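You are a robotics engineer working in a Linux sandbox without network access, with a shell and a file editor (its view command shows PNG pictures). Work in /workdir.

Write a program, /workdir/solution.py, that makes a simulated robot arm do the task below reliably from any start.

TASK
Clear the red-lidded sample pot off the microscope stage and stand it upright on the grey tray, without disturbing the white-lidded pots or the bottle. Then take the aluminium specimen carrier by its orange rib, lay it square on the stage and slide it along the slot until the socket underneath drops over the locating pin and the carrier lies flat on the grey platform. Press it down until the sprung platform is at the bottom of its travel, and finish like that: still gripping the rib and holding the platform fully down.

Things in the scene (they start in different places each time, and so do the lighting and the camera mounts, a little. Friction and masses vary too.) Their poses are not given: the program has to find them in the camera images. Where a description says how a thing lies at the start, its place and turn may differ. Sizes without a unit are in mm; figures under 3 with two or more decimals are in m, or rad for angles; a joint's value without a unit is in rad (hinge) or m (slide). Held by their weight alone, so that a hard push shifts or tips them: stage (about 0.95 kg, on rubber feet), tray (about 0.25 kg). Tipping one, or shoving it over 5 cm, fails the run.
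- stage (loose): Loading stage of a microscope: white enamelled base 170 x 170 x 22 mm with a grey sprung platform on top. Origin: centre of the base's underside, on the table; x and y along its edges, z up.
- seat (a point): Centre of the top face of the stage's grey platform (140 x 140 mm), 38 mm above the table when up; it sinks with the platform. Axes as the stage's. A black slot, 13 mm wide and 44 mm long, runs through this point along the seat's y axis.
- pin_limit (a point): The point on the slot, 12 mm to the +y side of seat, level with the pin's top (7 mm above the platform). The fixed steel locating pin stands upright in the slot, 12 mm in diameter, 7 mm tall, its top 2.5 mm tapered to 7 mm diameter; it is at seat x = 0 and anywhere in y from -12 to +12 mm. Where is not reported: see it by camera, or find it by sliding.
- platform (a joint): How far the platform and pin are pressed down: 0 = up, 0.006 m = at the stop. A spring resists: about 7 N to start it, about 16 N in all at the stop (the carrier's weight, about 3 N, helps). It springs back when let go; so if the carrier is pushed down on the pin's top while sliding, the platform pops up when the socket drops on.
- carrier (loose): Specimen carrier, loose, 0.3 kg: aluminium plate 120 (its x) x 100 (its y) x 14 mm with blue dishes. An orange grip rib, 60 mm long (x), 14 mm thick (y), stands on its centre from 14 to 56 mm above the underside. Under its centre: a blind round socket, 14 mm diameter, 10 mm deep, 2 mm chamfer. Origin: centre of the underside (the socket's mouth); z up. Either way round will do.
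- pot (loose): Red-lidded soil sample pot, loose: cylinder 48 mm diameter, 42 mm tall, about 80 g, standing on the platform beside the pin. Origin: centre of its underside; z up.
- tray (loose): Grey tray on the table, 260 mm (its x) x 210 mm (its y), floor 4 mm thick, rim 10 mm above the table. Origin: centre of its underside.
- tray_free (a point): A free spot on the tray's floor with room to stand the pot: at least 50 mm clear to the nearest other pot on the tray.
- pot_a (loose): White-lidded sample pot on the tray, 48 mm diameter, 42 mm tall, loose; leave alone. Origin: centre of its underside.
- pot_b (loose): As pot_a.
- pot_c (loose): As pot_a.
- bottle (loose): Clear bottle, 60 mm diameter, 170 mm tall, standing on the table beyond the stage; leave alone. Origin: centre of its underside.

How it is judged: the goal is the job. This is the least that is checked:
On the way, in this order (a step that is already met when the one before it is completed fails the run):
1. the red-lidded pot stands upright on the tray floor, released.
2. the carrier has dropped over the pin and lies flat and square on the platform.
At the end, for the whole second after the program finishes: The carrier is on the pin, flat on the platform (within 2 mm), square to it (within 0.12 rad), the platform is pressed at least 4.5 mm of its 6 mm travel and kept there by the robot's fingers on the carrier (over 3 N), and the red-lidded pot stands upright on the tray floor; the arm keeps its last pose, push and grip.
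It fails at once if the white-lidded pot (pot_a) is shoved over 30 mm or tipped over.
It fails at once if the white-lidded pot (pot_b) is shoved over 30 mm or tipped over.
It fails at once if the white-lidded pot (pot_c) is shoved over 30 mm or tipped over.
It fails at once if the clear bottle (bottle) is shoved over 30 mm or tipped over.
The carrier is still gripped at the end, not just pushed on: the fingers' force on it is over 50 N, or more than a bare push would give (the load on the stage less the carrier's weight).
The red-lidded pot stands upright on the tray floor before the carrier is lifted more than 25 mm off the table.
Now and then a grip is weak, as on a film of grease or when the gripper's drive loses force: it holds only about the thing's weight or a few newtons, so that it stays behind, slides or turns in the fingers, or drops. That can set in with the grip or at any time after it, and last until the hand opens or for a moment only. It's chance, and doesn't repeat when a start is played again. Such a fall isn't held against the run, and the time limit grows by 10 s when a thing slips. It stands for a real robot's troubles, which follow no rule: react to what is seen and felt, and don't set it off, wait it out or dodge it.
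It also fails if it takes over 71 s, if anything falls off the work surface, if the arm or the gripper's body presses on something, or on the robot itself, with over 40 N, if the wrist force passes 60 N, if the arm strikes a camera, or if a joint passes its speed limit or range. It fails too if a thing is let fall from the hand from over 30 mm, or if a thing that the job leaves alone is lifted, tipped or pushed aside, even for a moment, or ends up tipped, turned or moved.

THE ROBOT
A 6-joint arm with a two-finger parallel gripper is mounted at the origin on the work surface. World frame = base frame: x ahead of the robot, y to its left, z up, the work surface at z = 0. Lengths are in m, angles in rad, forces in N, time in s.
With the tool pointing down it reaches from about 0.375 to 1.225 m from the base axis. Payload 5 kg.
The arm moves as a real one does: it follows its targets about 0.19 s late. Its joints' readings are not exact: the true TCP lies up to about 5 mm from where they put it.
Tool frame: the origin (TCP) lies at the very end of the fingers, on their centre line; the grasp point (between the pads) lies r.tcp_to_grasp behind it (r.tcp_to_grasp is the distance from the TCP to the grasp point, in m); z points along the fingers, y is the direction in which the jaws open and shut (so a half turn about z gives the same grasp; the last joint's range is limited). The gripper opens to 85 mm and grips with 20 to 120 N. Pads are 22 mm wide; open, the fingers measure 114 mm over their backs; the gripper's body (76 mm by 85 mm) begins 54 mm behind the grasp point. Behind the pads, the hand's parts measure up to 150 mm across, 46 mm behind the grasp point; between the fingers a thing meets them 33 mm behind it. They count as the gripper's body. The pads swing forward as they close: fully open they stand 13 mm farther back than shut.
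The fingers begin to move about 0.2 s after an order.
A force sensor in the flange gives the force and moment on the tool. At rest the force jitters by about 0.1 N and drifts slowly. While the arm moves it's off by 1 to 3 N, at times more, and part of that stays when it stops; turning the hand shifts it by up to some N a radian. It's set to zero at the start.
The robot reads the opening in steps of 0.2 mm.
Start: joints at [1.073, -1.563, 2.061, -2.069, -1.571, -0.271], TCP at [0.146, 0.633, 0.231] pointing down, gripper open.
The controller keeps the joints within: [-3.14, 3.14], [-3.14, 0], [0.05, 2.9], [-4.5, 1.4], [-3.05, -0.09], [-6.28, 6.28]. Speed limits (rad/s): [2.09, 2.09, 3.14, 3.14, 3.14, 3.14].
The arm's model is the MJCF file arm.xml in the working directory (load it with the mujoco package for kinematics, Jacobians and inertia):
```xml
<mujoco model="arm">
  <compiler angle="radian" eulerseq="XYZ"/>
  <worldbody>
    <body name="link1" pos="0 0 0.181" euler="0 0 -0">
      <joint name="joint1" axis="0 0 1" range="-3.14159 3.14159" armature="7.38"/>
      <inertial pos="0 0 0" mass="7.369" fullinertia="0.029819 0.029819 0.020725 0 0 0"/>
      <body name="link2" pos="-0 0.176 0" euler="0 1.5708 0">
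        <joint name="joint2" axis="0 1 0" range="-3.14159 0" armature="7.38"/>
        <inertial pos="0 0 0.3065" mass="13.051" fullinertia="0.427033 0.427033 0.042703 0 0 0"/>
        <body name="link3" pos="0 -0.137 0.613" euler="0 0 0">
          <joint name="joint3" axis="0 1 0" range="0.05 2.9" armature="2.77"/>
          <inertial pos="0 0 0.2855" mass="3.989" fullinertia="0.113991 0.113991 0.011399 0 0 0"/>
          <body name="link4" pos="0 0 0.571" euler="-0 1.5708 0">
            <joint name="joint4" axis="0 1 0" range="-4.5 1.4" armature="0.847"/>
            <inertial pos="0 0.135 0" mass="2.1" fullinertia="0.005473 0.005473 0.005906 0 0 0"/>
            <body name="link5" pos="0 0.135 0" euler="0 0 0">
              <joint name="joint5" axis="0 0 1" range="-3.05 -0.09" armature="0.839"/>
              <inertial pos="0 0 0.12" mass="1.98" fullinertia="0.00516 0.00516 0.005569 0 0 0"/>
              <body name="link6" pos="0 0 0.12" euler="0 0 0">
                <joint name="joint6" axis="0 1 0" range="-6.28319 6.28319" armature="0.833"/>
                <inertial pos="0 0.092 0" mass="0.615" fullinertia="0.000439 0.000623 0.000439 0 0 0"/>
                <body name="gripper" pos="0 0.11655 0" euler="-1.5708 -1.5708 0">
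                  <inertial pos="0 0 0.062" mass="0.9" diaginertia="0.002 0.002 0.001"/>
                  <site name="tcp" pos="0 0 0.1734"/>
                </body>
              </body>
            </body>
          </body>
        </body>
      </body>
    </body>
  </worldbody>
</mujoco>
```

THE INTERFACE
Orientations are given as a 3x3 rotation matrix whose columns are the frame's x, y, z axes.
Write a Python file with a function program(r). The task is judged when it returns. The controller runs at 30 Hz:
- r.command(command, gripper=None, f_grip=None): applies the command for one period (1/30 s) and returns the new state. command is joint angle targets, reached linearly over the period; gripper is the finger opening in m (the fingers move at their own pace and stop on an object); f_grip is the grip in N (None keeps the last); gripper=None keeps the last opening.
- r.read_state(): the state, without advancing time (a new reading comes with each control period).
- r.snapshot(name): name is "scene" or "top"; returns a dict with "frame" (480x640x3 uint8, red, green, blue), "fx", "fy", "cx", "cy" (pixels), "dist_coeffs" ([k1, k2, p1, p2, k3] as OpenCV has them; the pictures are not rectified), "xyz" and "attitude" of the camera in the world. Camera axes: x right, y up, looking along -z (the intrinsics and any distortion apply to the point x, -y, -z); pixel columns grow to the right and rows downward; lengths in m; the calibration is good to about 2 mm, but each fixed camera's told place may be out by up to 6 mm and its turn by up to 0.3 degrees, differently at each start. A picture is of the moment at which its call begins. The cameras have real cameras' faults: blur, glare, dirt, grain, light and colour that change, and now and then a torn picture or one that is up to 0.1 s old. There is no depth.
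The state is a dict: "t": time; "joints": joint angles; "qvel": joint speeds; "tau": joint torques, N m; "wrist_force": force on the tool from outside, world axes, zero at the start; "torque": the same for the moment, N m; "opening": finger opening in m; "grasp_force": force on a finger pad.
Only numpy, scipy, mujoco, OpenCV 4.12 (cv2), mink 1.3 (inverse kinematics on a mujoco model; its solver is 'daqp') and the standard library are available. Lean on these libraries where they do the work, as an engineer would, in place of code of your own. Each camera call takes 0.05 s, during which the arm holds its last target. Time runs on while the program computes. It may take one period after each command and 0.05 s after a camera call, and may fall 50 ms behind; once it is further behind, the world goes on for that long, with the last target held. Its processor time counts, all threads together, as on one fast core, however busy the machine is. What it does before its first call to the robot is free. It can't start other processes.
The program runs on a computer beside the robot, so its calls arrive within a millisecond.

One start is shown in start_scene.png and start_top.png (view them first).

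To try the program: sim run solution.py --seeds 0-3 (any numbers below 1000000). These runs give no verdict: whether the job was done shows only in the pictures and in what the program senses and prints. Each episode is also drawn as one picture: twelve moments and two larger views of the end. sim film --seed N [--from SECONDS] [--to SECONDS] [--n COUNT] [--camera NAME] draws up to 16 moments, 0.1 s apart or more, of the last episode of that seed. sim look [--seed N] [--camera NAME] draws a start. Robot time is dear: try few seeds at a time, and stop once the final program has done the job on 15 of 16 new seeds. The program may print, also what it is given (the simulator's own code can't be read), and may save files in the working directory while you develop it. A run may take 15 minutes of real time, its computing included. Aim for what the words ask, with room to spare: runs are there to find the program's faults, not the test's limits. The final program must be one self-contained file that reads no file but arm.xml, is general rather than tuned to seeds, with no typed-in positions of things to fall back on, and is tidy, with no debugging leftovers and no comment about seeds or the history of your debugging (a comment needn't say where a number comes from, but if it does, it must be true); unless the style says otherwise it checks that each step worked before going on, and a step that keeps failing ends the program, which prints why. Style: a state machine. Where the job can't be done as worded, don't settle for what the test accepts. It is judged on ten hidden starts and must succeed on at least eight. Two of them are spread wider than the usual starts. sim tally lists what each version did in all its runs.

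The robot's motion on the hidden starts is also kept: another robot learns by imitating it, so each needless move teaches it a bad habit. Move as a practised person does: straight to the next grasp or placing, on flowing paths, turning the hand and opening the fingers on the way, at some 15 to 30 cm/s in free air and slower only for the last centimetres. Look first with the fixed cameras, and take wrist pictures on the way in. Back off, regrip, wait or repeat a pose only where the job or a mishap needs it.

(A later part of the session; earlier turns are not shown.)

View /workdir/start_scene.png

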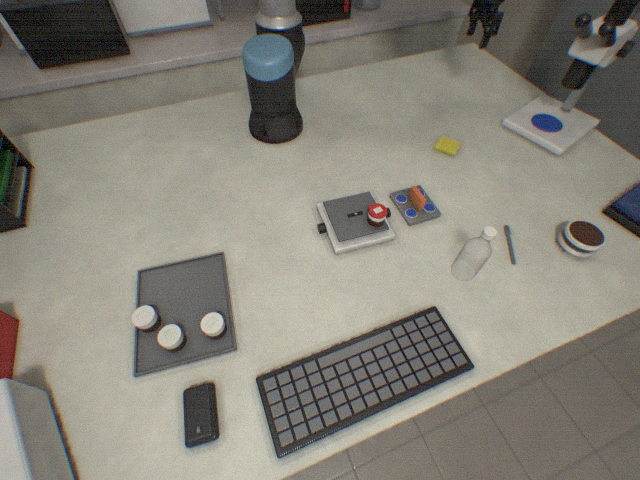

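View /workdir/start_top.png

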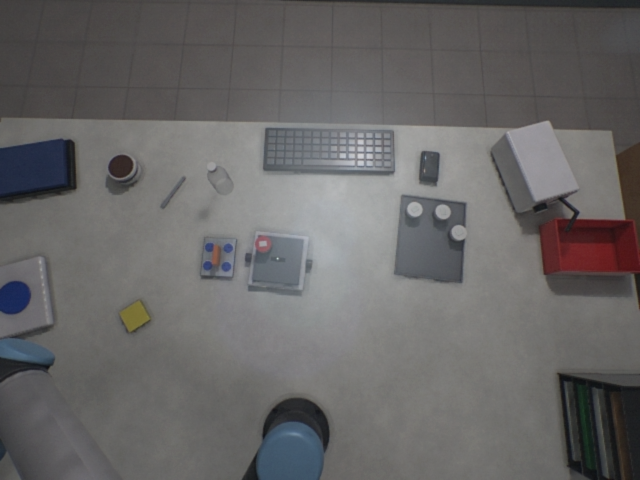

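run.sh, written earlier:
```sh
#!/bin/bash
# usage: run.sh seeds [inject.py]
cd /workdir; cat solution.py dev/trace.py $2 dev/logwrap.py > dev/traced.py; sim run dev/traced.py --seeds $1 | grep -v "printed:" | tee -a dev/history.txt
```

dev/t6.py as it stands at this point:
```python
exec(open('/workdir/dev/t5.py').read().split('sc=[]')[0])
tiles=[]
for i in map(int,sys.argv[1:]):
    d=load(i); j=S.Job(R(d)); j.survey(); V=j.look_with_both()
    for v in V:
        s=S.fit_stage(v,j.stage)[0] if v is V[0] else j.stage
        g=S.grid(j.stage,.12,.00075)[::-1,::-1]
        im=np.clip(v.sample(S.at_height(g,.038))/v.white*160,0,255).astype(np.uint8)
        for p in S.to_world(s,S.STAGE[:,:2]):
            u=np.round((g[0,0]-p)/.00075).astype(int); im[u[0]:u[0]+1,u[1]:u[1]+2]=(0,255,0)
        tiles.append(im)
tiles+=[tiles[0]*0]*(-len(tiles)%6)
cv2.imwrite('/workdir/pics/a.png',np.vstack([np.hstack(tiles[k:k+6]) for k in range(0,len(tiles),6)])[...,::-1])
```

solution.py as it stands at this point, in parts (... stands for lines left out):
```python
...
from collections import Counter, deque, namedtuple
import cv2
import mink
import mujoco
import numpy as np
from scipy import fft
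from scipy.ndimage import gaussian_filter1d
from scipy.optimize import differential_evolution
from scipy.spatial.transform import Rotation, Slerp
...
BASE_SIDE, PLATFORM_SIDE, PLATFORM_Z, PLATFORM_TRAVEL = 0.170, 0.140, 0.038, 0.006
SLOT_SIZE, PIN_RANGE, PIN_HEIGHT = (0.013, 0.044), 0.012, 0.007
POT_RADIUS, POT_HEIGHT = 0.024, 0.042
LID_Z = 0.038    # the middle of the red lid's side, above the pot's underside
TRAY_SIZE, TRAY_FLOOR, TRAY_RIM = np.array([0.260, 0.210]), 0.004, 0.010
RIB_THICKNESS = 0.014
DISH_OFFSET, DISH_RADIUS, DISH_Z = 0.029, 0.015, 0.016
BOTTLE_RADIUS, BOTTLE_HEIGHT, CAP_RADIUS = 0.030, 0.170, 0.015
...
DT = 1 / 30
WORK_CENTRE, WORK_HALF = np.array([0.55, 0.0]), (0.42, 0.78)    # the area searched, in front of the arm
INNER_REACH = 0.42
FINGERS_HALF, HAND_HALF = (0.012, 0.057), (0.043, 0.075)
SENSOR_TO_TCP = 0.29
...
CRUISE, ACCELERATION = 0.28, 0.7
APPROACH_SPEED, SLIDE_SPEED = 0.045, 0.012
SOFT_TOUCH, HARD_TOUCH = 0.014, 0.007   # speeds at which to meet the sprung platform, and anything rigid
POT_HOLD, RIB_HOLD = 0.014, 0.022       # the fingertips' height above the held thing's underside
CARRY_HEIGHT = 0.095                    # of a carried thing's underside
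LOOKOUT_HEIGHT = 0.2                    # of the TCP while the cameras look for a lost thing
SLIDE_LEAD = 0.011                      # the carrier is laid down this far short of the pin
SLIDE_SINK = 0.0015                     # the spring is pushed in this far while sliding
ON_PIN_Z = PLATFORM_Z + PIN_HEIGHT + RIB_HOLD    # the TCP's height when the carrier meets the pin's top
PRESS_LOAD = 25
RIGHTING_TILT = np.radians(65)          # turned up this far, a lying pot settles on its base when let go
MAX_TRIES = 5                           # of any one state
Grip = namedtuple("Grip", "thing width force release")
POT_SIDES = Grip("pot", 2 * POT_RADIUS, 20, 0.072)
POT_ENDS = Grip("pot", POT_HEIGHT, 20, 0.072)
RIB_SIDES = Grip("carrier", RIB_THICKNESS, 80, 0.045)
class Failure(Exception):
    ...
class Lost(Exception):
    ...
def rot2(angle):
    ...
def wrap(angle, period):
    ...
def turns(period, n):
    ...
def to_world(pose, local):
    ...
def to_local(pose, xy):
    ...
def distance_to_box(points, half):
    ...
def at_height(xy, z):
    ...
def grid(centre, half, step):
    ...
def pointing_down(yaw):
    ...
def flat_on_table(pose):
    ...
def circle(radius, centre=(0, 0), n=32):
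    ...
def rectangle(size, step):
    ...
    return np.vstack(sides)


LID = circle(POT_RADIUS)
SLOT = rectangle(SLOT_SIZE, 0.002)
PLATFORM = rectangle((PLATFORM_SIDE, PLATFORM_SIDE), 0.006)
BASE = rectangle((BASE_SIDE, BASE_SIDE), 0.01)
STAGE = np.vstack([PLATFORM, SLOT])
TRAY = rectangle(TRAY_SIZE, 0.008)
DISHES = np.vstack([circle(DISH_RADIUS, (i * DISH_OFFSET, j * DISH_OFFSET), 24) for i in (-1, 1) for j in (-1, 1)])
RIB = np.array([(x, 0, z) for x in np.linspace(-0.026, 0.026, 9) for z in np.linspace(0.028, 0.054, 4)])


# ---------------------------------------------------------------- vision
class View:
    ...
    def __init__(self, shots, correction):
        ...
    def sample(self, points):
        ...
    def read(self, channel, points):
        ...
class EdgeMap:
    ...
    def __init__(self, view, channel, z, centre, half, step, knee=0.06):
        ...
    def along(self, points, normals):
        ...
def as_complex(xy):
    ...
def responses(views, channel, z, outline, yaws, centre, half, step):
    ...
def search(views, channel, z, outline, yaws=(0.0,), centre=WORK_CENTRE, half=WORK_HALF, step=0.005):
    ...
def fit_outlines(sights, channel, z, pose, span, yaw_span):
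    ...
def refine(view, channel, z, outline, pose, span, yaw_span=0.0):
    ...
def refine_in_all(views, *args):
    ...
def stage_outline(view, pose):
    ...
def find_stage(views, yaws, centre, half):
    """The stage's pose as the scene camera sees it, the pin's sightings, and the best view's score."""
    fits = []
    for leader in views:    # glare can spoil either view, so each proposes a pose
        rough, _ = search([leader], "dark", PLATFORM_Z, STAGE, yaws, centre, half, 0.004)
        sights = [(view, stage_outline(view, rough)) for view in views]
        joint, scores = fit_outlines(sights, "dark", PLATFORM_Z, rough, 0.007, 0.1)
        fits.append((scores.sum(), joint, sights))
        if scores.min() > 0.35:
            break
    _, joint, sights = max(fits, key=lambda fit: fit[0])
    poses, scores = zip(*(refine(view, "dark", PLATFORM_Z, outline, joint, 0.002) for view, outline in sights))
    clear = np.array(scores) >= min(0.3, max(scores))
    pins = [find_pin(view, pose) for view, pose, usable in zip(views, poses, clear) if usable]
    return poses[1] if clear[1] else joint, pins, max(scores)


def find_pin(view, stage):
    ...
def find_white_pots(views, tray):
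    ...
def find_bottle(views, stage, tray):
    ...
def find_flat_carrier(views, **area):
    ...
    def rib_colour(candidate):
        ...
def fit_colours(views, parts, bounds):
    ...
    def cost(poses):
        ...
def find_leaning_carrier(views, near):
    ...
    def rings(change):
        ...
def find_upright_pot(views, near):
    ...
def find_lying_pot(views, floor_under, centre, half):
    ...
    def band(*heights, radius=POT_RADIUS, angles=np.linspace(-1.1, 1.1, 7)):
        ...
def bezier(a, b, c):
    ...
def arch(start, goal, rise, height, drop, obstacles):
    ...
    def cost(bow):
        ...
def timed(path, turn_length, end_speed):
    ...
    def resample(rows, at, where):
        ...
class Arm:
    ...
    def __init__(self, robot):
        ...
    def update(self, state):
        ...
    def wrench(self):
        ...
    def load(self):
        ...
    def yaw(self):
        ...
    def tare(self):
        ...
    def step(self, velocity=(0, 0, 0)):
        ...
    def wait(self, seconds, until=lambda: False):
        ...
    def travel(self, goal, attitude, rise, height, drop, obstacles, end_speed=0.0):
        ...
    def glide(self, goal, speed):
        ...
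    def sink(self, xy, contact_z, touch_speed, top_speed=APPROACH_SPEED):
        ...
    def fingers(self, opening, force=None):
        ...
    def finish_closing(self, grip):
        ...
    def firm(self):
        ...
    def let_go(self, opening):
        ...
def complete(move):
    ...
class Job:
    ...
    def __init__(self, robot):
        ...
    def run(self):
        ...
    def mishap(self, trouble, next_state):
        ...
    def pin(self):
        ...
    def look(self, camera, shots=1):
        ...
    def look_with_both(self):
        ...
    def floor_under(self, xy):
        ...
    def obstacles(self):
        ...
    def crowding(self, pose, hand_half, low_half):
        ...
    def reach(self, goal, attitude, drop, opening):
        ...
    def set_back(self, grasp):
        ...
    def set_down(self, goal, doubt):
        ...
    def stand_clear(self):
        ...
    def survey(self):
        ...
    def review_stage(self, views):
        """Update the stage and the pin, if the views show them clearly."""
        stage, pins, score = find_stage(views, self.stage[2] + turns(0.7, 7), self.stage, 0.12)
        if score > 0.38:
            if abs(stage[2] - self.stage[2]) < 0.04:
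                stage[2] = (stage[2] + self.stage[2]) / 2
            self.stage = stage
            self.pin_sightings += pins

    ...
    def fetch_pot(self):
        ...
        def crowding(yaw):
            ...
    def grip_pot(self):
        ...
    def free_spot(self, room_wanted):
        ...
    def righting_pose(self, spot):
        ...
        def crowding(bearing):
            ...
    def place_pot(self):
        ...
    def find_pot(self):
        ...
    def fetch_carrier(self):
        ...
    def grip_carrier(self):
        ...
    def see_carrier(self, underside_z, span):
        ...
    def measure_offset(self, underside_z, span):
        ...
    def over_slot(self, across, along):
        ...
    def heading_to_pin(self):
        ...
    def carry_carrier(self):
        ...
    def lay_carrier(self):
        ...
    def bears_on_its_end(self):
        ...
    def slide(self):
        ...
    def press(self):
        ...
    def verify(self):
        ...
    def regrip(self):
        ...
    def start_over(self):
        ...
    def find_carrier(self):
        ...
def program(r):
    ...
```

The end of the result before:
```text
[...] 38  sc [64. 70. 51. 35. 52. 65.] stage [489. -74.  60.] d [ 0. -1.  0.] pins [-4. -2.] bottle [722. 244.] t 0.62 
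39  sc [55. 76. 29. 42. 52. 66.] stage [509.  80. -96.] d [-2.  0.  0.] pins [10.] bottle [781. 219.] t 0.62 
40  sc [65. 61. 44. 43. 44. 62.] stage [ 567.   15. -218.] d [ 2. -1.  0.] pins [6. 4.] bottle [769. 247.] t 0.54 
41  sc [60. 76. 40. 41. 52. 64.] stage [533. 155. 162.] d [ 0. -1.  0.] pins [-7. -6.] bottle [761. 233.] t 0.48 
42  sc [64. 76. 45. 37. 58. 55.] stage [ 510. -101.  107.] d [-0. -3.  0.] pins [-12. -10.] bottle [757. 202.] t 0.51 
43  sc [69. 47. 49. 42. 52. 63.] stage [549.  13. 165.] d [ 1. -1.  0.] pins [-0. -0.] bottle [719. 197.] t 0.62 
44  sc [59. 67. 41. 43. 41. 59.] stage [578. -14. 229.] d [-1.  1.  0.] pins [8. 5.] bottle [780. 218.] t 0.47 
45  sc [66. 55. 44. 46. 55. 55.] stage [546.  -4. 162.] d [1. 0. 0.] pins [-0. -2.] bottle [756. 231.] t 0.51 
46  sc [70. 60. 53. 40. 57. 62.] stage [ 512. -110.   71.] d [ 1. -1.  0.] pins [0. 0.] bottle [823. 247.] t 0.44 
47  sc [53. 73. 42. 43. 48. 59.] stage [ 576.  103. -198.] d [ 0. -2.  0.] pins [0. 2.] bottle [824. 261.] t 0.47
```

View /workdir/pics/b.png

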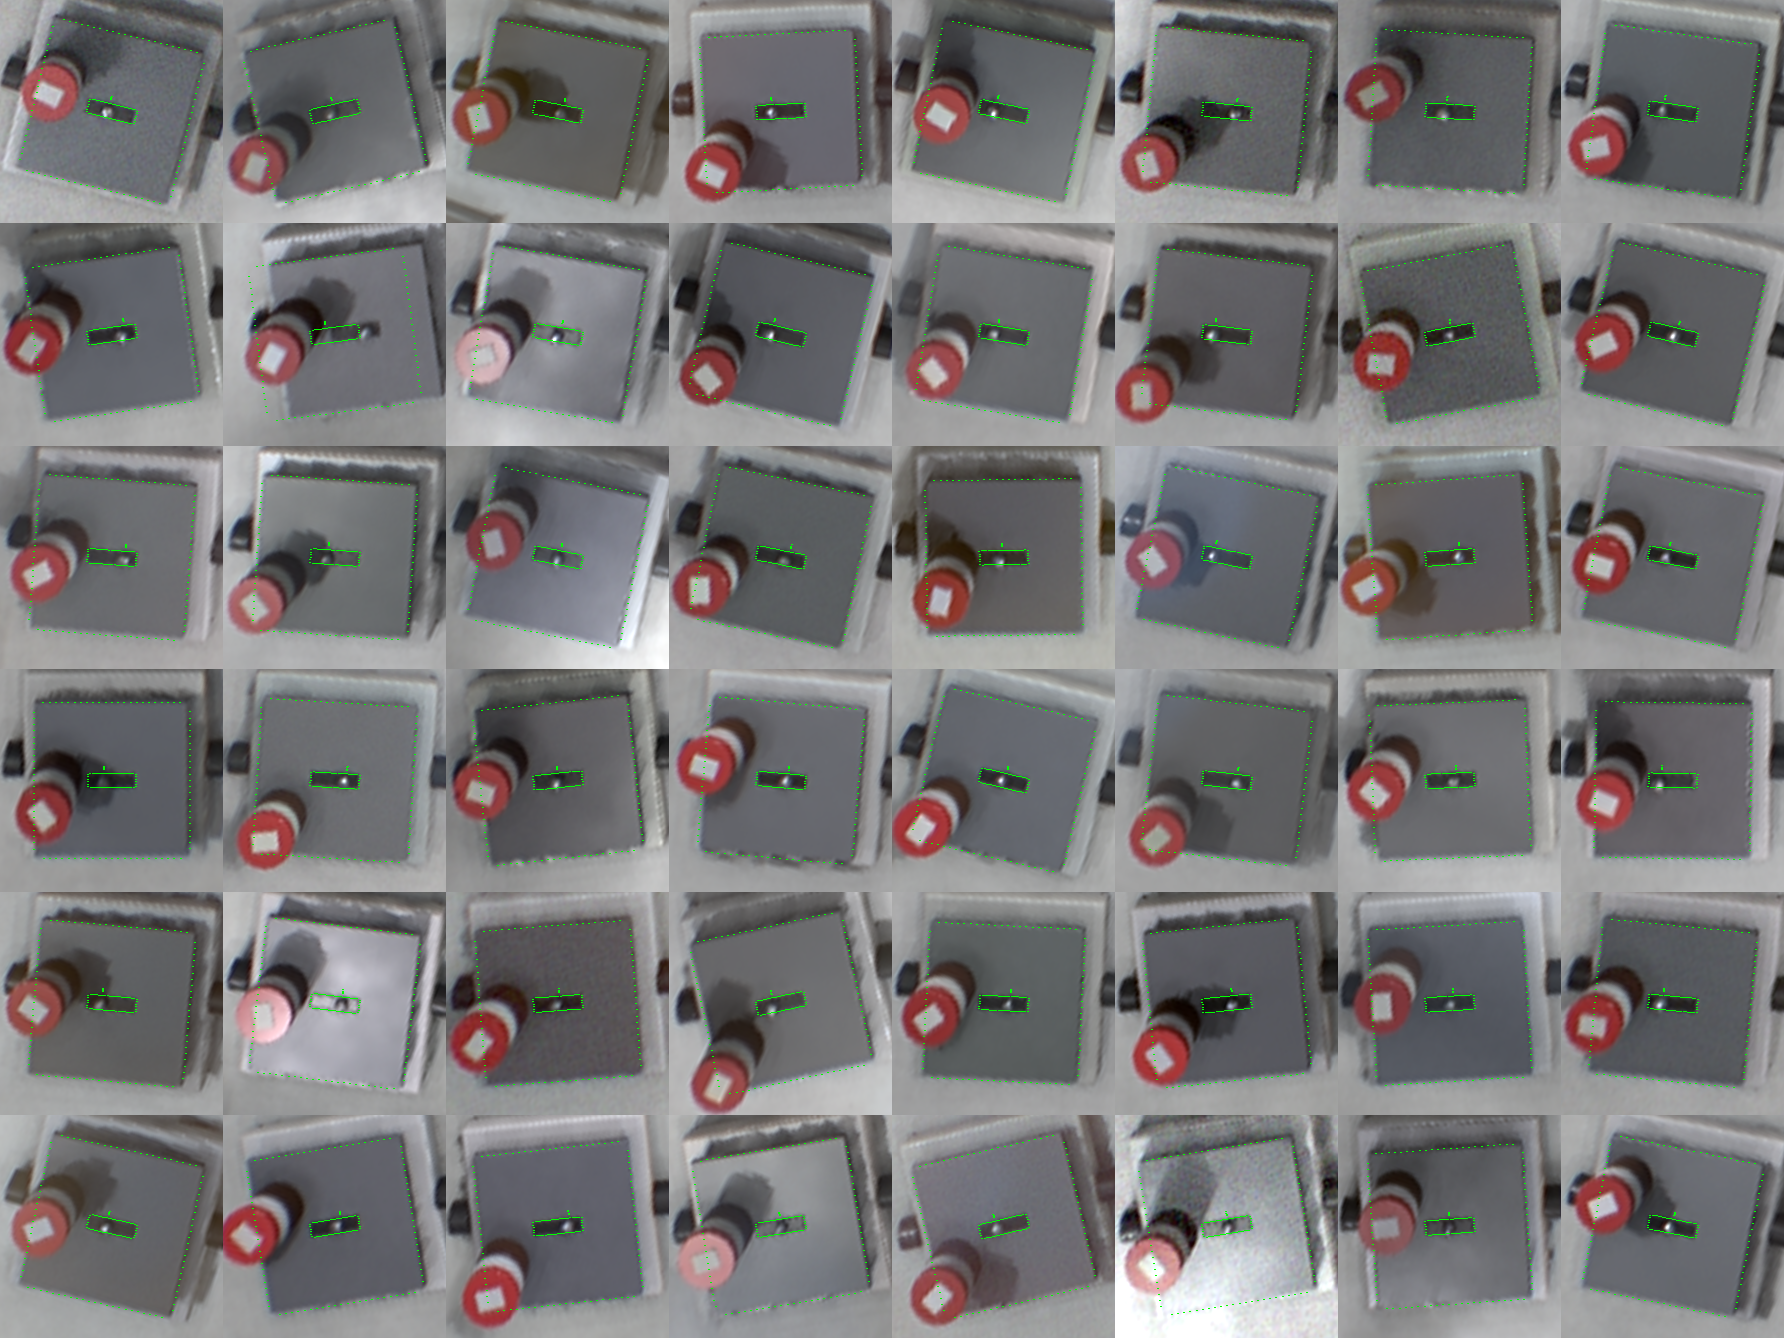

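```bash
cd /workdir; python - <<'E'
s=open('solution.py').read()
def rep(a,b):
    global s
    assert s.count(a)==1,(s.count(a),a)
    s=s.replace(a,b)
rep('''    for leader in views:    # glare can spoil either view, so each proposes a pose
        rough, _ = search([leader], "dark"''','''    for leaders in (views, views[:1], views[1:]):    # glare can spoil either view, so each may go alone
        rough, _ = search(leaders, "dark"''')
rep("STAGE = np.vstack([PLATFORM, SLOT])","STAGE = np.vstack([PLATFORM, SLOT[::3]])")
rep('''            if abs(stage[2] - self.stage[2]) < 0.04:
                stage[2] = (stage[2] + self.stage[2]) / 2
            self.stage = stage
            self.pin_sightings += pins
''','''            if (np.abs(stage - self.stage) < [0.005, 0.005, 0.04]).all():    # it has not moved: pool both looks
                stage, pins = (stage + self.stage) / 2, pins + self.pin_sightings
            self.stage, self.pin_sightings = stage, pins
''')
open('solution.py','w').write(s)
E
cat > dev/t7.py <<'E'
exec(open('/workdir/dev/t5.py').read().split('sc=[]')[0])
bad=0
for i in range(48):
    d=load(i); j=S.Job(R(d)); j.survey(); V=j.look_with_both(); row=[]
    for L in (V,V[:1],V[1:]):
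        r,_=S.search(L,'dark',.038,S.STAGE,S.turns(np.pi,30),j.pot,.17,.004); row.append(np.linalg.norm(r[:2]-j.stage[:2])>.008 or abs(r[2]-j.stage[2])>.1)
    errs=[]
    for k in range(3):
        W=[S.View([d[n][k]],j.corrections[n]) for n in ('top','scene')]
        s,p,sc=S.find_stage(W,S.turns(np.pi,30),j.pot+[.0013*k,.0011*k,0],.17); errs.append(np.abs(s-j.stage))
    print(i,''.join('X' if x else '.' for x in row),j.stage*1e3,np.max(errs,0)*1e3,end=' | ' if i%3<2 else '\n')
E
python dev/t7.py
```

```text
0 ... [ 657. -104. -246.] [0. 0. 6.] | 1 ..X [599. 138. 226.] [0. 0. 3.] | 2 .XX [ 632.   88. -198.] [0. 0. 3.]
3 X.. [608. -55.  52.] [0. 0. 3.] | 4 ... [ 649.  -85. -209.] [0. 0. 3.] | 5 X.X [665.  19. -99.] [0. 0. 0.]
6 ... [605.  84. -55.] [0. 0. 6.] | 7 ... [ 587.  -45. -138.] [0. 0. 0.] | 8 .X. [534.  70. 141.] [0. 0. 2.]
9 XXX [512.  72. 135.] [0. 0. 0.] | 10 ..X [ 533.   64. -173.] [0. 0. 3.] | 11 ... [ 564.  -83. -231.] [0. 0. 4.]
12 ... [ 483.    1. -165.] [0. 0. 3.] | 13 .XX [ 534.   65. -119.] [ 2. 16.  3.] | 14 ... [566. -92. 187.] [0. 0. 3.]
15 ... [ 589.   16. -226.] [1. 0. 6.] | 16 ... [568.  82. -77.] [0. 0. 3.] | 17 ..X [582.  79. -71.] [0. 0. 3.]
18 ... [ 514.    9. -198.] [0. 0. 6.] | 19 ... [ 601.   56. -204.] [0. 0. 3.] | 20 X.X [491. -91.   9.] [0. 0. 3.]
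21 ... [ 604.   -7. -207.] [0. 0. 0.] | 22 ..X [649. 101.  71.] [0. 0. 3.] | 23 ... [ 530.   12. -196.] [0. 0. 0.]
24 XXX [442. -64.   7.] [ 0. 29. 12.] | 25 ... [625. -28. -60.] [0. 0. 3.] | 26 ..X [549.  19. 107.] [0. 0. 3.]
27 ... [612. 110. -88.] [0. 0. 0.] | 28 ... [ 610.   74. -234.] [0. 0. 3.] | 29 X.X [ 507.  -49. -116.] [0. 0. 3.]
30 .XX [503.   1.  41.] [0. 0. 3.] | 31 ..X [482. -32. -14.] [0. 0. 3.] | 32 .XX [639.  35. -85.] [0. 0. 0.]
33 X.X [ 609.   24. -121.] [0. 0. 3.] | 34 ... [470.  93.  77.] [1. 1. 0.] | 35 ..X [460.  26. 212.] [0. 0. 6.]
36 ... [524.  27. -49.] [0. 0. 0.] | 37 ..X [520. -52. 102.] [0. 0. 3.] | 38 ... [489. -74.  60.] [0. 0. 3.]
39 ... [509.  80. -96.] [0. 0. 3.] | 40 XXX [ 564.   -3. -221.] [ 4. 18.  6.] | 41 ... [533. 155. 162.] [0. 0. 3.]
42 ... [ 510. -101.  105.] [0. 0. 3.] | 43 X.X [549.  13. 165.] [0. 0. 2.] | 44 XXX [579. -15. 237.] [0. 0. 3.]
45 ..X [546.  -4. 160.] [0. 0. 3.] | 46 ... [ 512. -110.   71.] [0. 0. 0.] | 47 XX. [ 576.  103. -201.] [0. 0. 6.]
```

```bash
cd /workdir; python - <<'E'
s=open('solution.py').read()
i=s.index("    fits = []\n    for leaders"); j=s.index("    poses, scores = zip(*(refine(view, \"dark\"")
s=s[:i]+'''    fits = []
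    for leaders, turn in (views, 0), (views[:1], 0), (views, np.pi / 2):    # glare can mislead the rough search
        rough, _ = search(leaders, "dark", PLATFORM_Z, STAGE, yaws, centre, half, 0.004)
        rough[2] = wrap(rough[2] + turn, np.pi)
        sights = [(view, stage_outline(view, rough)) for view in views]
        joint, scores = fit_outlines(sights, "dark", PLATFORM_Z, rough, 0.026, 0.1)
        fits.append((scores.sum(), joint, sights))
        if scores.sum() > 0.7:
            break
    _, joint, sights = max(fits, key=lambda fit: fit[0])
'''+s[j:]
s=s.replace("STAGE = np.vstack([PLATFORM, SLOT[::3]])","STAGE = np.vstack([PLATFORM, SLOT])")
open('solution.py','w').write(s)
E
cat > dev/t7.py <<'E'
exec(open('/workdir/dev/t5.py').read().split('sc=[]')[0])
rng=np.random.default_rng(0)
for i in range(48):
    d=load(i); j=S.Job(R(d)); j.survey(); errs=[]; T=[]
    for k in range(6):
        W=[S.View([d[n][k%3]],j.corrections[n]+np.r_[rng.normal(0,.0008,2),0]) for n in ('top','scene')]
        t=time.process_time(); s,p,sc=S.find_stage(W,S.turns(np.pi,30)+rng.uniform(-.05,.05),j.pot+rng.uniform(-.002,.002,3),.17); errs.append(np.abs(s-j.stage)); T.append(time.process_time()-t)
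    print(i,j.stage*1e3,np.max(errs,0)*1e3,'%.2f'%np.mean(T),end=' | ' if i%3<2 else '\n')
E
python dev/t7.py
```

```text
0 [ 657. -105. -240.] [1. 1. 5.] 0.17 | 1 [599. 138. 226.] [1. 1. 5.] 0.12 | 2 [ 633.   88. -198.] [1. 2. 4.] 0.18
3 [608. -55.  49.] [1. 1. 3.] 0.19 | 4 [ 649.  -85. -209.] [1. 1. 4.] 0.18 | 5 [ 665.   19. -102.] [2. 1. 2.] 0.11
6 [605.  84. -57.] [3. 1. 8.] 0.12 | 7 [ 587.  -46. -135.] [1. 2. 3.] 0.16 | 8 [534.  70. 140.] [1. 1. 5.] 0.17
9 [512.  72. 135.] [2. 1. 6.] 0.17 | 10 [ 533.   64. -173.] [3. 2. 5.] 0.14 | 11 [ 564.  -83. -236.] [1. 1. 7.] 0.12
12 [ 483.    0. -165.] [1. 1. 3.] 0.22 | 13 [ 534.   65. -121.] [2. 2. 5.] 0.11 | 14 [566. -92. 182.] [1. 1. 6.] 0.11
15 [ 588.   16. -229.] [1. 2. 6.] 0.11 | 16 [568.  83. -80.] [ 1.  1. 10.] 0.15 | 17 [582.  79. -71.] [0. 1. 7.] 0.12
18 [ 514.    9. -198.] [1. 1. 3.] 0.13 | 19 [ 601.   55. -207.] [1. 2. 4.] 0.10 | 20 [490. -91.  14.] [2. 1. 7.] 0.11
21 [ 604.   -7. -209.] [1. 1. 2.] 0.11 | 22 [649. 101.  69.] [3. 1. 2.] 0.14 | 23 [ 530.   12. -193.] [1. 1. 3.] 0.10
24 [442. -77.   1.] [1. 1. 8.] 0.11 | 25 [625. -28. -63.] [1. 1. 6.] 0.12 | 26 [549.  19. 105.] [1. 1. 6.] 0.12
27 [612. 110. -85.] [1. 1. 9.] 0.11 | 28 [ 610.   73. -229.] [2. 1. 6.] 0.10 | 29 [ 507.  -49. -116.] [1. 1. 5.] 0.11
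30 [503.   1.  41.] [1. 4. 3.] 0.14 | 31 [482. -32.  -8.] [ 1.  1. 10.] 0.16 | 32 [639.  35. -88.] [1. 1. 5.] 0.13
33 [ 609.   24. -116.] [1. 2. 3.] 0.40 | 34 [470.  93.  74.] [2. 2. 7.] 0.35 | 35 [460.  26. 215.] [2. 1. 4.] 0.14
36 [524.  27. -49.] [0. 2. 4.] 0.13 | 37 [520. -52. 102.] [2. 1. 5.] 0.13 | 38 [489. -74.  57.] [1. 1. 5.] 0.13
39 [509.  80. -96.] [1. 3. 9.] 0.45 | 40 [ 567.   15. -212.] [1. 1. 6.] 0.18 | 41 [533. 155. 165.] [2. 1. 6.] 0.18
42 [ 510. -101.  105.] [1. 2. 7.] 0.19 | 43 [549.  13. 166.] [1. 2. 7.] 0.19 | 44 [579. -15. 237.] [1. 1. 8.] 0.14
45 [546.  -4. 160.] [2. 1. 6.] 0.16 | 46 [ 512. -110.   71.] [2. 2. 2.] 0.11 | 47 [ 576.  103. -201.] [2. 1. 5.] 0.11
```

```bash
cd /workdir; sed -n 1,60p solution.py; echo ...; sed -n 235,345p solution.py; wc -l solution.py; awk 'length>120{print FILENAME": "FNR": "length}' solution.py; python -m pyflakes solution.py 2>&1 | head
```

```bash
cd /workdir; dev/run.sh 27,33,35,21 | grep -v "drawn"
```

```text
"""Clear the red pot off the microscope stage, then seat the carrier on the pin and hold it down.

The two fixed cameras give the layout. They and the arm disagree by more than the socket's lead-in,
so the carrier in the hand is lined up with the slot in one camera, and the pin is found by feel.
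"""
from collections import Counter, deque, namedtuple

import cv2
import mink
import mujoco
import numpy as np
from scipy import fft
from scipy.ndimage import gaussian_filter1d
from scipy.optimize import differential_evolution
from scipy.spatial.transform import Rotation, Slerp

cv2.setNumThreads(1)

# Sizes of things (m).
BASE_SIDE, PLATFORM_SIDE, PLATFORM_Z, PLATFORM_TRAVEL = 0.170, 0.140, 0.038, 0.006
SLOT_SIZE, PIN_RANGE, PIN_HEIGHT = (0.013, 0.044), 0.012, 0.007
POT_RADIUS, POT_HEIGHT = 0.024, 0.042
LID_Z = 0.038    # the middle of the red lid's side, above the pot's underside
TRAY_SIZE, TRAY_FLOOR, TRAY_RIM = np.array([0.260, 0.210]), 0.004, 0.010
RIB_THICKNESS = 0.014
DISH_OFFSET, DISH_RADIUS, DISH_Z = 0.029, 0.015, 0.016
BOTTLE_RADIUS, BOTTLE_HEIGHT, CAP_RADIUS = 0.030, 0.170, 0.015

# The robot (m, s).
DT = 1 / 30
WORK_CENTRE, WORK_HALF = np.array([0.55, 0.0]), (0.42, 0.78)    # the area searched, in front of the arm
INNER_REACH = 0.42
FINGERS_HALF, HAND_HALF = (0.012, 0.057), (0.043, 0.075)
SENSOR_TO_TCP = 0.29

# How the job is done (m, m/s, N).
CRUISE, ACCELERATION = 0.28, 0.7
APPROACH_SPEED, SLIDE_SPEED = 0.045, 0.012
SOFT_TOUCH, HARD_TOUCH = 0.014, 0.007   # speeds at which to meet the sprung platform, and anything rigid
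POT_HOLD, RIB_HOLD = 0.014, 0.022       # the fingertips' height above the held thing's underside
CARRY_HEIGHT = 0.095                    # of a carried thing's underside
LOOKOUT_HEIGHT = 0.2                    # of the TCP while the cameras look for a lost thing
SLIDE_LEAD = 0.011                      # the carrier is laid down this far short of the pin
SLIDE_SINK = 0.0015                     # the spring is pushed in this far while sliding
ON_PIN_Z = PLATFORM_Z + PIN_HEIGHT + RIB_HOLD    # the TCP's height when the carrier meets the pin's top
PRESS_LOAD = 25
RIGHTING_TILT = np.radians(65)          # turned up this far, a lying pot settles on its base when let go
MAX_TRIES = 5                           # of any one state

Grip = namedtuple("Grip", "thing width force release")
POT_SIDES = Grip("pot", 2 * POT_RADIUS, 20, 0.072)
POT_ENDS = Grip("pot", POT_HEIGHT, 20, 0.072)
RIB_SIDES = Grip("carrier", RIB_THICKNESS, 80, 0.045)


class Failure(Exception):
    """The job cannot go on."""


class Lost(Exception):
...
        turn = np.exp(1j * poses[:, 2:]).astype(np.complex64)
        scores = np.array([edge_map.along(as_complex(poses)[:, None] + turn * points, turn * normals).mean(axis=1)
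                           for edge_map, points, normals in models])
        best = scores.sum(axis=0).argmax()
        pose, span, yaw_span = poses[best], span / n, yaw_span / 3
    return pose, scores[:, best]


def refine(view, channel, z, outline, pose, span, yaw_span=0.0):
    """An outline's best pose in one view, and its score."""
    pose, scores = fit_outlines([(view, outline)], channel, z, pose, span, yaw_span)
    return pose, scores[0]


def refine_in_all(views, *args):
    """The views' mean pose, each weighted by its score, and the best score."""
    poses, scores = zip(*(refine(view, *args) for view in views))
    return np.average(poses, axis=0, weights=np.maximum(scores, 0.01) ** 2), max(scores)


def stage_outline(view, pose):
    """The slot and the platform's edges. The platform is darker than what lies round it, but not than its sides."""
    slant = PLATFORM[:, 2:] @ to_local(pose, view.xyz[:2]) / view.xyz[2]
    return np.vstack([SLOT, PLATFORM[slant < 0.1], PLATFORM[slant > 0.35] * [1, 1, -1, -1]])


def find_stage(views, yaws, centre, half):
    """The stage's pose as the scene camera sees it, the pin's sightings, and the best view's score."""
    fits = []
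    for leaders, turn in (views, 0), (views[:1], 0), (views, np.pi / 2):    # glare can mislead the rough search
        rough, _ = search(leaders, "dark", PLATFORM_Z, STAGE, yaws, centre, half, 0.004)
        rough[2] = wrap(rough[2] + turn, np.pi)
        sights = [(view, stage_outline(view, rough)) for view in views]
        joint, scores = fit_outlines(sights, "dark", PLATFORM_Z, rough, 0.026, 0.1)
        fits.append((scores.sum(), joint, sights))
        if scores.sum() > 0.7:
            break
    _, joint, sights = max(fits, key=lambda fit: fit[0])
    poses, scores = zip(*(refine(view, "dark", PLATFORM_Z, outline, joint, 0.002) for view, outline in sights))
    clear = np.array(scores) >= min(0.3, max(scores))
    pins = [find_pin(view, pose) for view, pose, usable in zip(views, poses, clear) if usable]
    return poses[1] if clear[1] else joint, pins, max(scores)


def find_pin(view, stage):
    """The pin's place along the slot, from the glint on its top."""
    local = grid((0, 0), (0.002, PIN_RANGE + 0.002), 0.0005)
    shine = view.read("bright", at_height(to_world(stage, local), PLATFORM_Z + PIN_HEIGHT - 0.001))
    return np.clip(local[0, gaussian_filter1d(shine.mean(axis=0), 3).argmax(), 1], -PIN_RANGE, PIN_RANGE)


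def find_white_pots(views, tray):
    xy, scores = responses(views, "bright", TRAY_FLOOR + POT_HEIGHT, LID, [0.0], tray, 0.18, 0.004)
    scores = scores[0] * (distance_to_box(to_local(tray, xy), TRAY_SIZE / 2) < -0.01)
    pots = []
    for _ in range(3):
        pots.append(xy.reshape(-1, 2)[scores.argmax()])
        scores = scores * (np.linalg.norm(xy - pots[-1], axis=-1) > 1.7 * POT_RADIUS)
    return np.array(pots)


def find_bottle(views, stage, tray):
    """The bottle's place beyond the stage, from its cap and its faint silhouette: two sides and the foot's rim."""
    centre = stage[:2] * (1 + 0.15 / np.linalg.norm(stage[:2]))
    places, cap = responses(views, "bright", BOTTLE_HEIGHT, circle(CAP_RADIUS), [0.0], centre, 0.42, 0.004)
    places, cap = places[::2, ::2], cv2.dilate(cap[0], np.ones((3, 3)))[::2, ::2]
    beyond = np.linalg.norm(places, axis=-1) > np.linalg.norm(stage[:2])
    beyond &= distance_to_box(to_local(stage, places), BASE_SIDE / 2) > 0.02
    beyond &= distance_to_box(to_local(tray, places), TRAY_SIZE / 2) > 0.05
    places, score = places[beyond], 3 * cap[beyond]
    foot = as_complex(places)[:, None]
    side, plane = np.linspace(0.01, 0.11, 7), 0.055
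    height = np.r_[side, np.zeros(3), side]
    bearing = np.exp(1j * np.pi * np.r_[np.full(7, -0.5), -0.3, 0, 0.3, np.full(7, 0.5)])
    for view in views:
        edge_map = EdgeMap(view, "dark", plane, centre, 0.48, 0.004, 0.01)
        contrast = cv2.morphologyEx(cv2.blur(edge_map.value, (3, 3)), cv2.MORPH_GRADIENT, np.ones((5, 5)))
        edge_map.edges[contrast > 0.35] = 0
        eye = as_complex(view.xyz)
        normals = (eye - foot) / np.abs(eye - foot) * bearing
        points = eye + (foot + BOTTLE_RADIUS * normals - eye) * (view.xyz[2] - plane) / (view.xyz[2] - height)
        support = edge_map.along(points, normals)
        weakest = np.min([part.mean(axis=1) for part in np.split(support, [7, 10], axis=1)], axis=0)
        score = score + weakest + support.mean(axis=1)
    return places[score.argmax()]


def find_flat_carrier(views, **area):
    """The pose of the carrier on the table, and its score. The dishes form a square; the rib settles the turn."""
    rough, _ = search(views, "blue", DISH_Z, DISHES, turns(np.pi / 2, 8), **area)
    pose, score = refine_in_all(views, "blue", DISH_Z, DISHES, rough, 0.012, 0.2)

    def rib_colour(candidate):
        rib = at_height(to_world(candidate, RIB[:, :2]), RIB[:, 2])
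        return sum(view.read("orange", rib[None]).mean() for view in views)

    pose = max(pose, pose + [0, 0, np.pi / 2], key=rib_colour)
    return np.r_[pose[:2], wrap(pose[2], np.pi)], score


def fit_colours(views, parts, bounds):
    """The pose (position, attitude) at which a thing's parts best show their colours, and its score.

    parts: (channel, points on the thing, weight). bounds: of x, y, z, roll, pitch and yaw.
    """
    def cost(poses):
        frames = Rotation.from_euler("xyz", poses[3:].T).as_matrix()
        total = 0
        for channel, points, weight in parts:
            world = points @ frames.transpose(0, 2, 1) + poses[:3].T[:, None]
            total -= weight * sum(np.tanh(view.read(channel, world) / 0.4).mean(axis=1) for view in views)
1023 solution.py
```

```text
seed 27: ran (19.48 s, 0.4 s of it while the program computed)
  peaks (forces smoothed over 0.04 s; joint_speed as a share of its limit): {'wrist_N': 25.4, 'joint_speed': 0.33}
     0.00 survey tcp [146.2 633.4 231.3] F [0. 0. 0.] g 0 pot [646.6 154.9  38. ] stage [611.9 109.8 -85.3] pins [-6.5] car [514.  390.6   0. ] bottle [763.5 204.3]
     8.33 place_pot tcp [ 379.3 -257.1   17.6] F [ 0.6 -0.3  0.9] g 0 
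          see z 69 score 0.47 d_off [ 3.1 -2. ] from pin [2.8 9.9]
    15.25 lay_carrier tcp [609.2 116.   66.2] F [-2.4  0.1  8.7] g 79 lever 2 touch 0.4 socket-pin [ 0.1 11. ] pins [-6.  -6.5 -6.5]
          see z 44 score 0.48 d_off [-0.9  0.2] from pin [-0.8 11.1]
    16.17 slide tcp [609.6 107.8  66.2] F [ 0.8 -2.4  2.2] g 78  socket-pin [0.3 3.1] pins [-6.  -6.5 -6.5]
    18.10 press tcp [609.7 105.5  54.5] F [-7.6 -1.1 25.2] g 81 lever 1 touch 0.4 socket-pin [0.7 0.8] pins [-6.  -6.5 -6.5]
          see z 32 score 0.46 d_off [0.7 0.4] from pin [1.3 1.3]
    Done: the pot is on the tray and the carrier is held down on the pin.
    saved 30839
seed 33: ran (17.98 s, 0.3 s of it while the program computed)
  peaks (forces smoothed over 0.04 s; joint_speed as a share of its limit): {'wrist_N': 24.08, 'joint_speed': 0.32}
     0.00 survey tcp [146.2 633.4 231.3] F [0. 0. 0.] g 0 pot [622.   69.2  38. ] stage [ 609.3   23.7 -115.8] pins [-6.] car [453.5 214.1   0. ] bottle [763.2 249.5]
     8.03 place_pot tcp [ 391.6 -198.9   17.6] F [ 0.7 -0.   0.8] g 0 
          see z 69 score 0.31 d_off [ 2.7 -0.7] from pin [ 2.  11.2]
    13.78 lay_carrier tcp [607.   29.3  66.7] F [-1.7  0.4  7.9] g 79 lever 10 touch 0.8 socket-pin [ 0.1 11. ] pins [-8.5 -6. ]
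          see z 44 score 0.31 d_off [-0.4  0.2] from pin [-0.3 11.2]
    14.73 slide tcp [606.7  20.7  66.6] F [ 1.7 -0.9  2.9] g 78  socket-pin [0.4 2.6] pins [-8.5 -6. ]
    16.60 press tcp [607.2  18.3  54.7] F [-7.3  0.8 25.1] g 81 lever 17 touch 0.8 socket-pin [1.1 0.3] pins [-8.5 -6. ]
          see z 32 score 0.32 d_off [ 0.2 -0.2] from pin [1.4 0.2]
    Done: the pot is on the tray and the carrier is held down on the pin.
    saved 32830
seed 35: ran (20.67 s, 0.45 s of it while the program computed)
  peaks (forces smoothed over 0.04 s; joint_speed as a share of its limit): {'wrist_N': 25.79, 'joint_speed': 0.32}
     0.00 survey tcp [146.2 633.4 231.3] F [0. 0. 0.] g 0 pot [422.   62.9  38. ] stage [459.7  25.8 215. ] pins [7.5 5.5] car [630.4 210.    0. ] bottle [781.5 246.2]
     8.23 place_pot tcp [ 477.2 -301.2   13.9] F [-0.7  1.2 -0.4] g 0 
    13.3 s: the grip on the rib gave way
          see z 69 score 0.43 d_off [ 1.6 -1.8] from pin [1.6 9.4]
    16.67 lay_carrier tcp [454.5  44.6  65.7] F [-2.2  0.9  8.6] g 79 lever 3 touch -0.1 socket-pin [ 0.1 10.9] pins [8.5 5.5 8.  5.5 7.5 5.5]
          see z 44 score 0.44 d_off [-0.2  0. ] from pin [-0.1 11. ]
    17.52 slide tcp [456.4  37.4  65.7] F [ 1.4 -1.9  2.4] g 78  socket-pin [0.3 3.5] pins [8.5 5.5 8.  5.5 7.5 5.5]
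    19.28 press tcp [457.2  35.2  54.1] F [-7.1  1.6 26.6] g 82 lever 2 touch -0.1 socket-pin [0.6 1.2] pins [8.5 5.5 8.  5.5 7.5 5.5]
          see z 32 score 0.44 d_off [0.  0.2] from pin [0.7 1.4]
    Done: the pot is on the tray and the carrier is held down on the pin.
    saved 32439
seed 21: ran (19.62 s, 0.44 s of it while the program computed)
  peaks (forces smoothed over 0.04 s; joint_speed as a share of its limit): {'wrist_N': 26.0, 'joint_speed': 0.3}
     0.00 survey tcp [146.2 633.4 231.3] F [0. 0. 0.] g 0 pot [622.7  41.7  38. ] stage [ 603.7   -6.9 -209.4] pins [12. 12.] car [466.8 318.9   0. ] bottle [757.7 235.4]
     8.20 place_pot tcp [ 461.1 -342.1   17.9] F [-0.3  0.8  0.9] g 0 
          see z 69 score 0.37 d_off [-1.8  2.2] from pin [-2.9 13.4]
    15.32 lay_carrier tcp [610.2  13.4  66.6] F [-1.3  0.8  8.2] g 79 lever 32 touch 0.8 socket-pin [ 0. 11.] pins [12. 12. 12. 12.]
          see z 44 score 0.37 d_off [-0.7  0.7] from pin [-0.8 11.5]
    16.31 slide tcp [609.5   4.5  66.6] F [-0.  -5.6  2.9] g 78  socket-pin [0.3 2.7] pins [12. 12. 12. 12.]
    18.24 press tcp [609.2   1.9  54.7] F [-8.8 -0.2 26.2] g 82 lever 0 touch 0.8 socket-pin [0.6 0.1] pins [12. 12. 12. 12.]
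          see z 32 score 0.36 d_off [ 0.2 -0.2] from pin [ 0.9 -0. ]
    Done: the pot is on the tray and the carrier is held down on the pin.
    saved 32930
4 run
```

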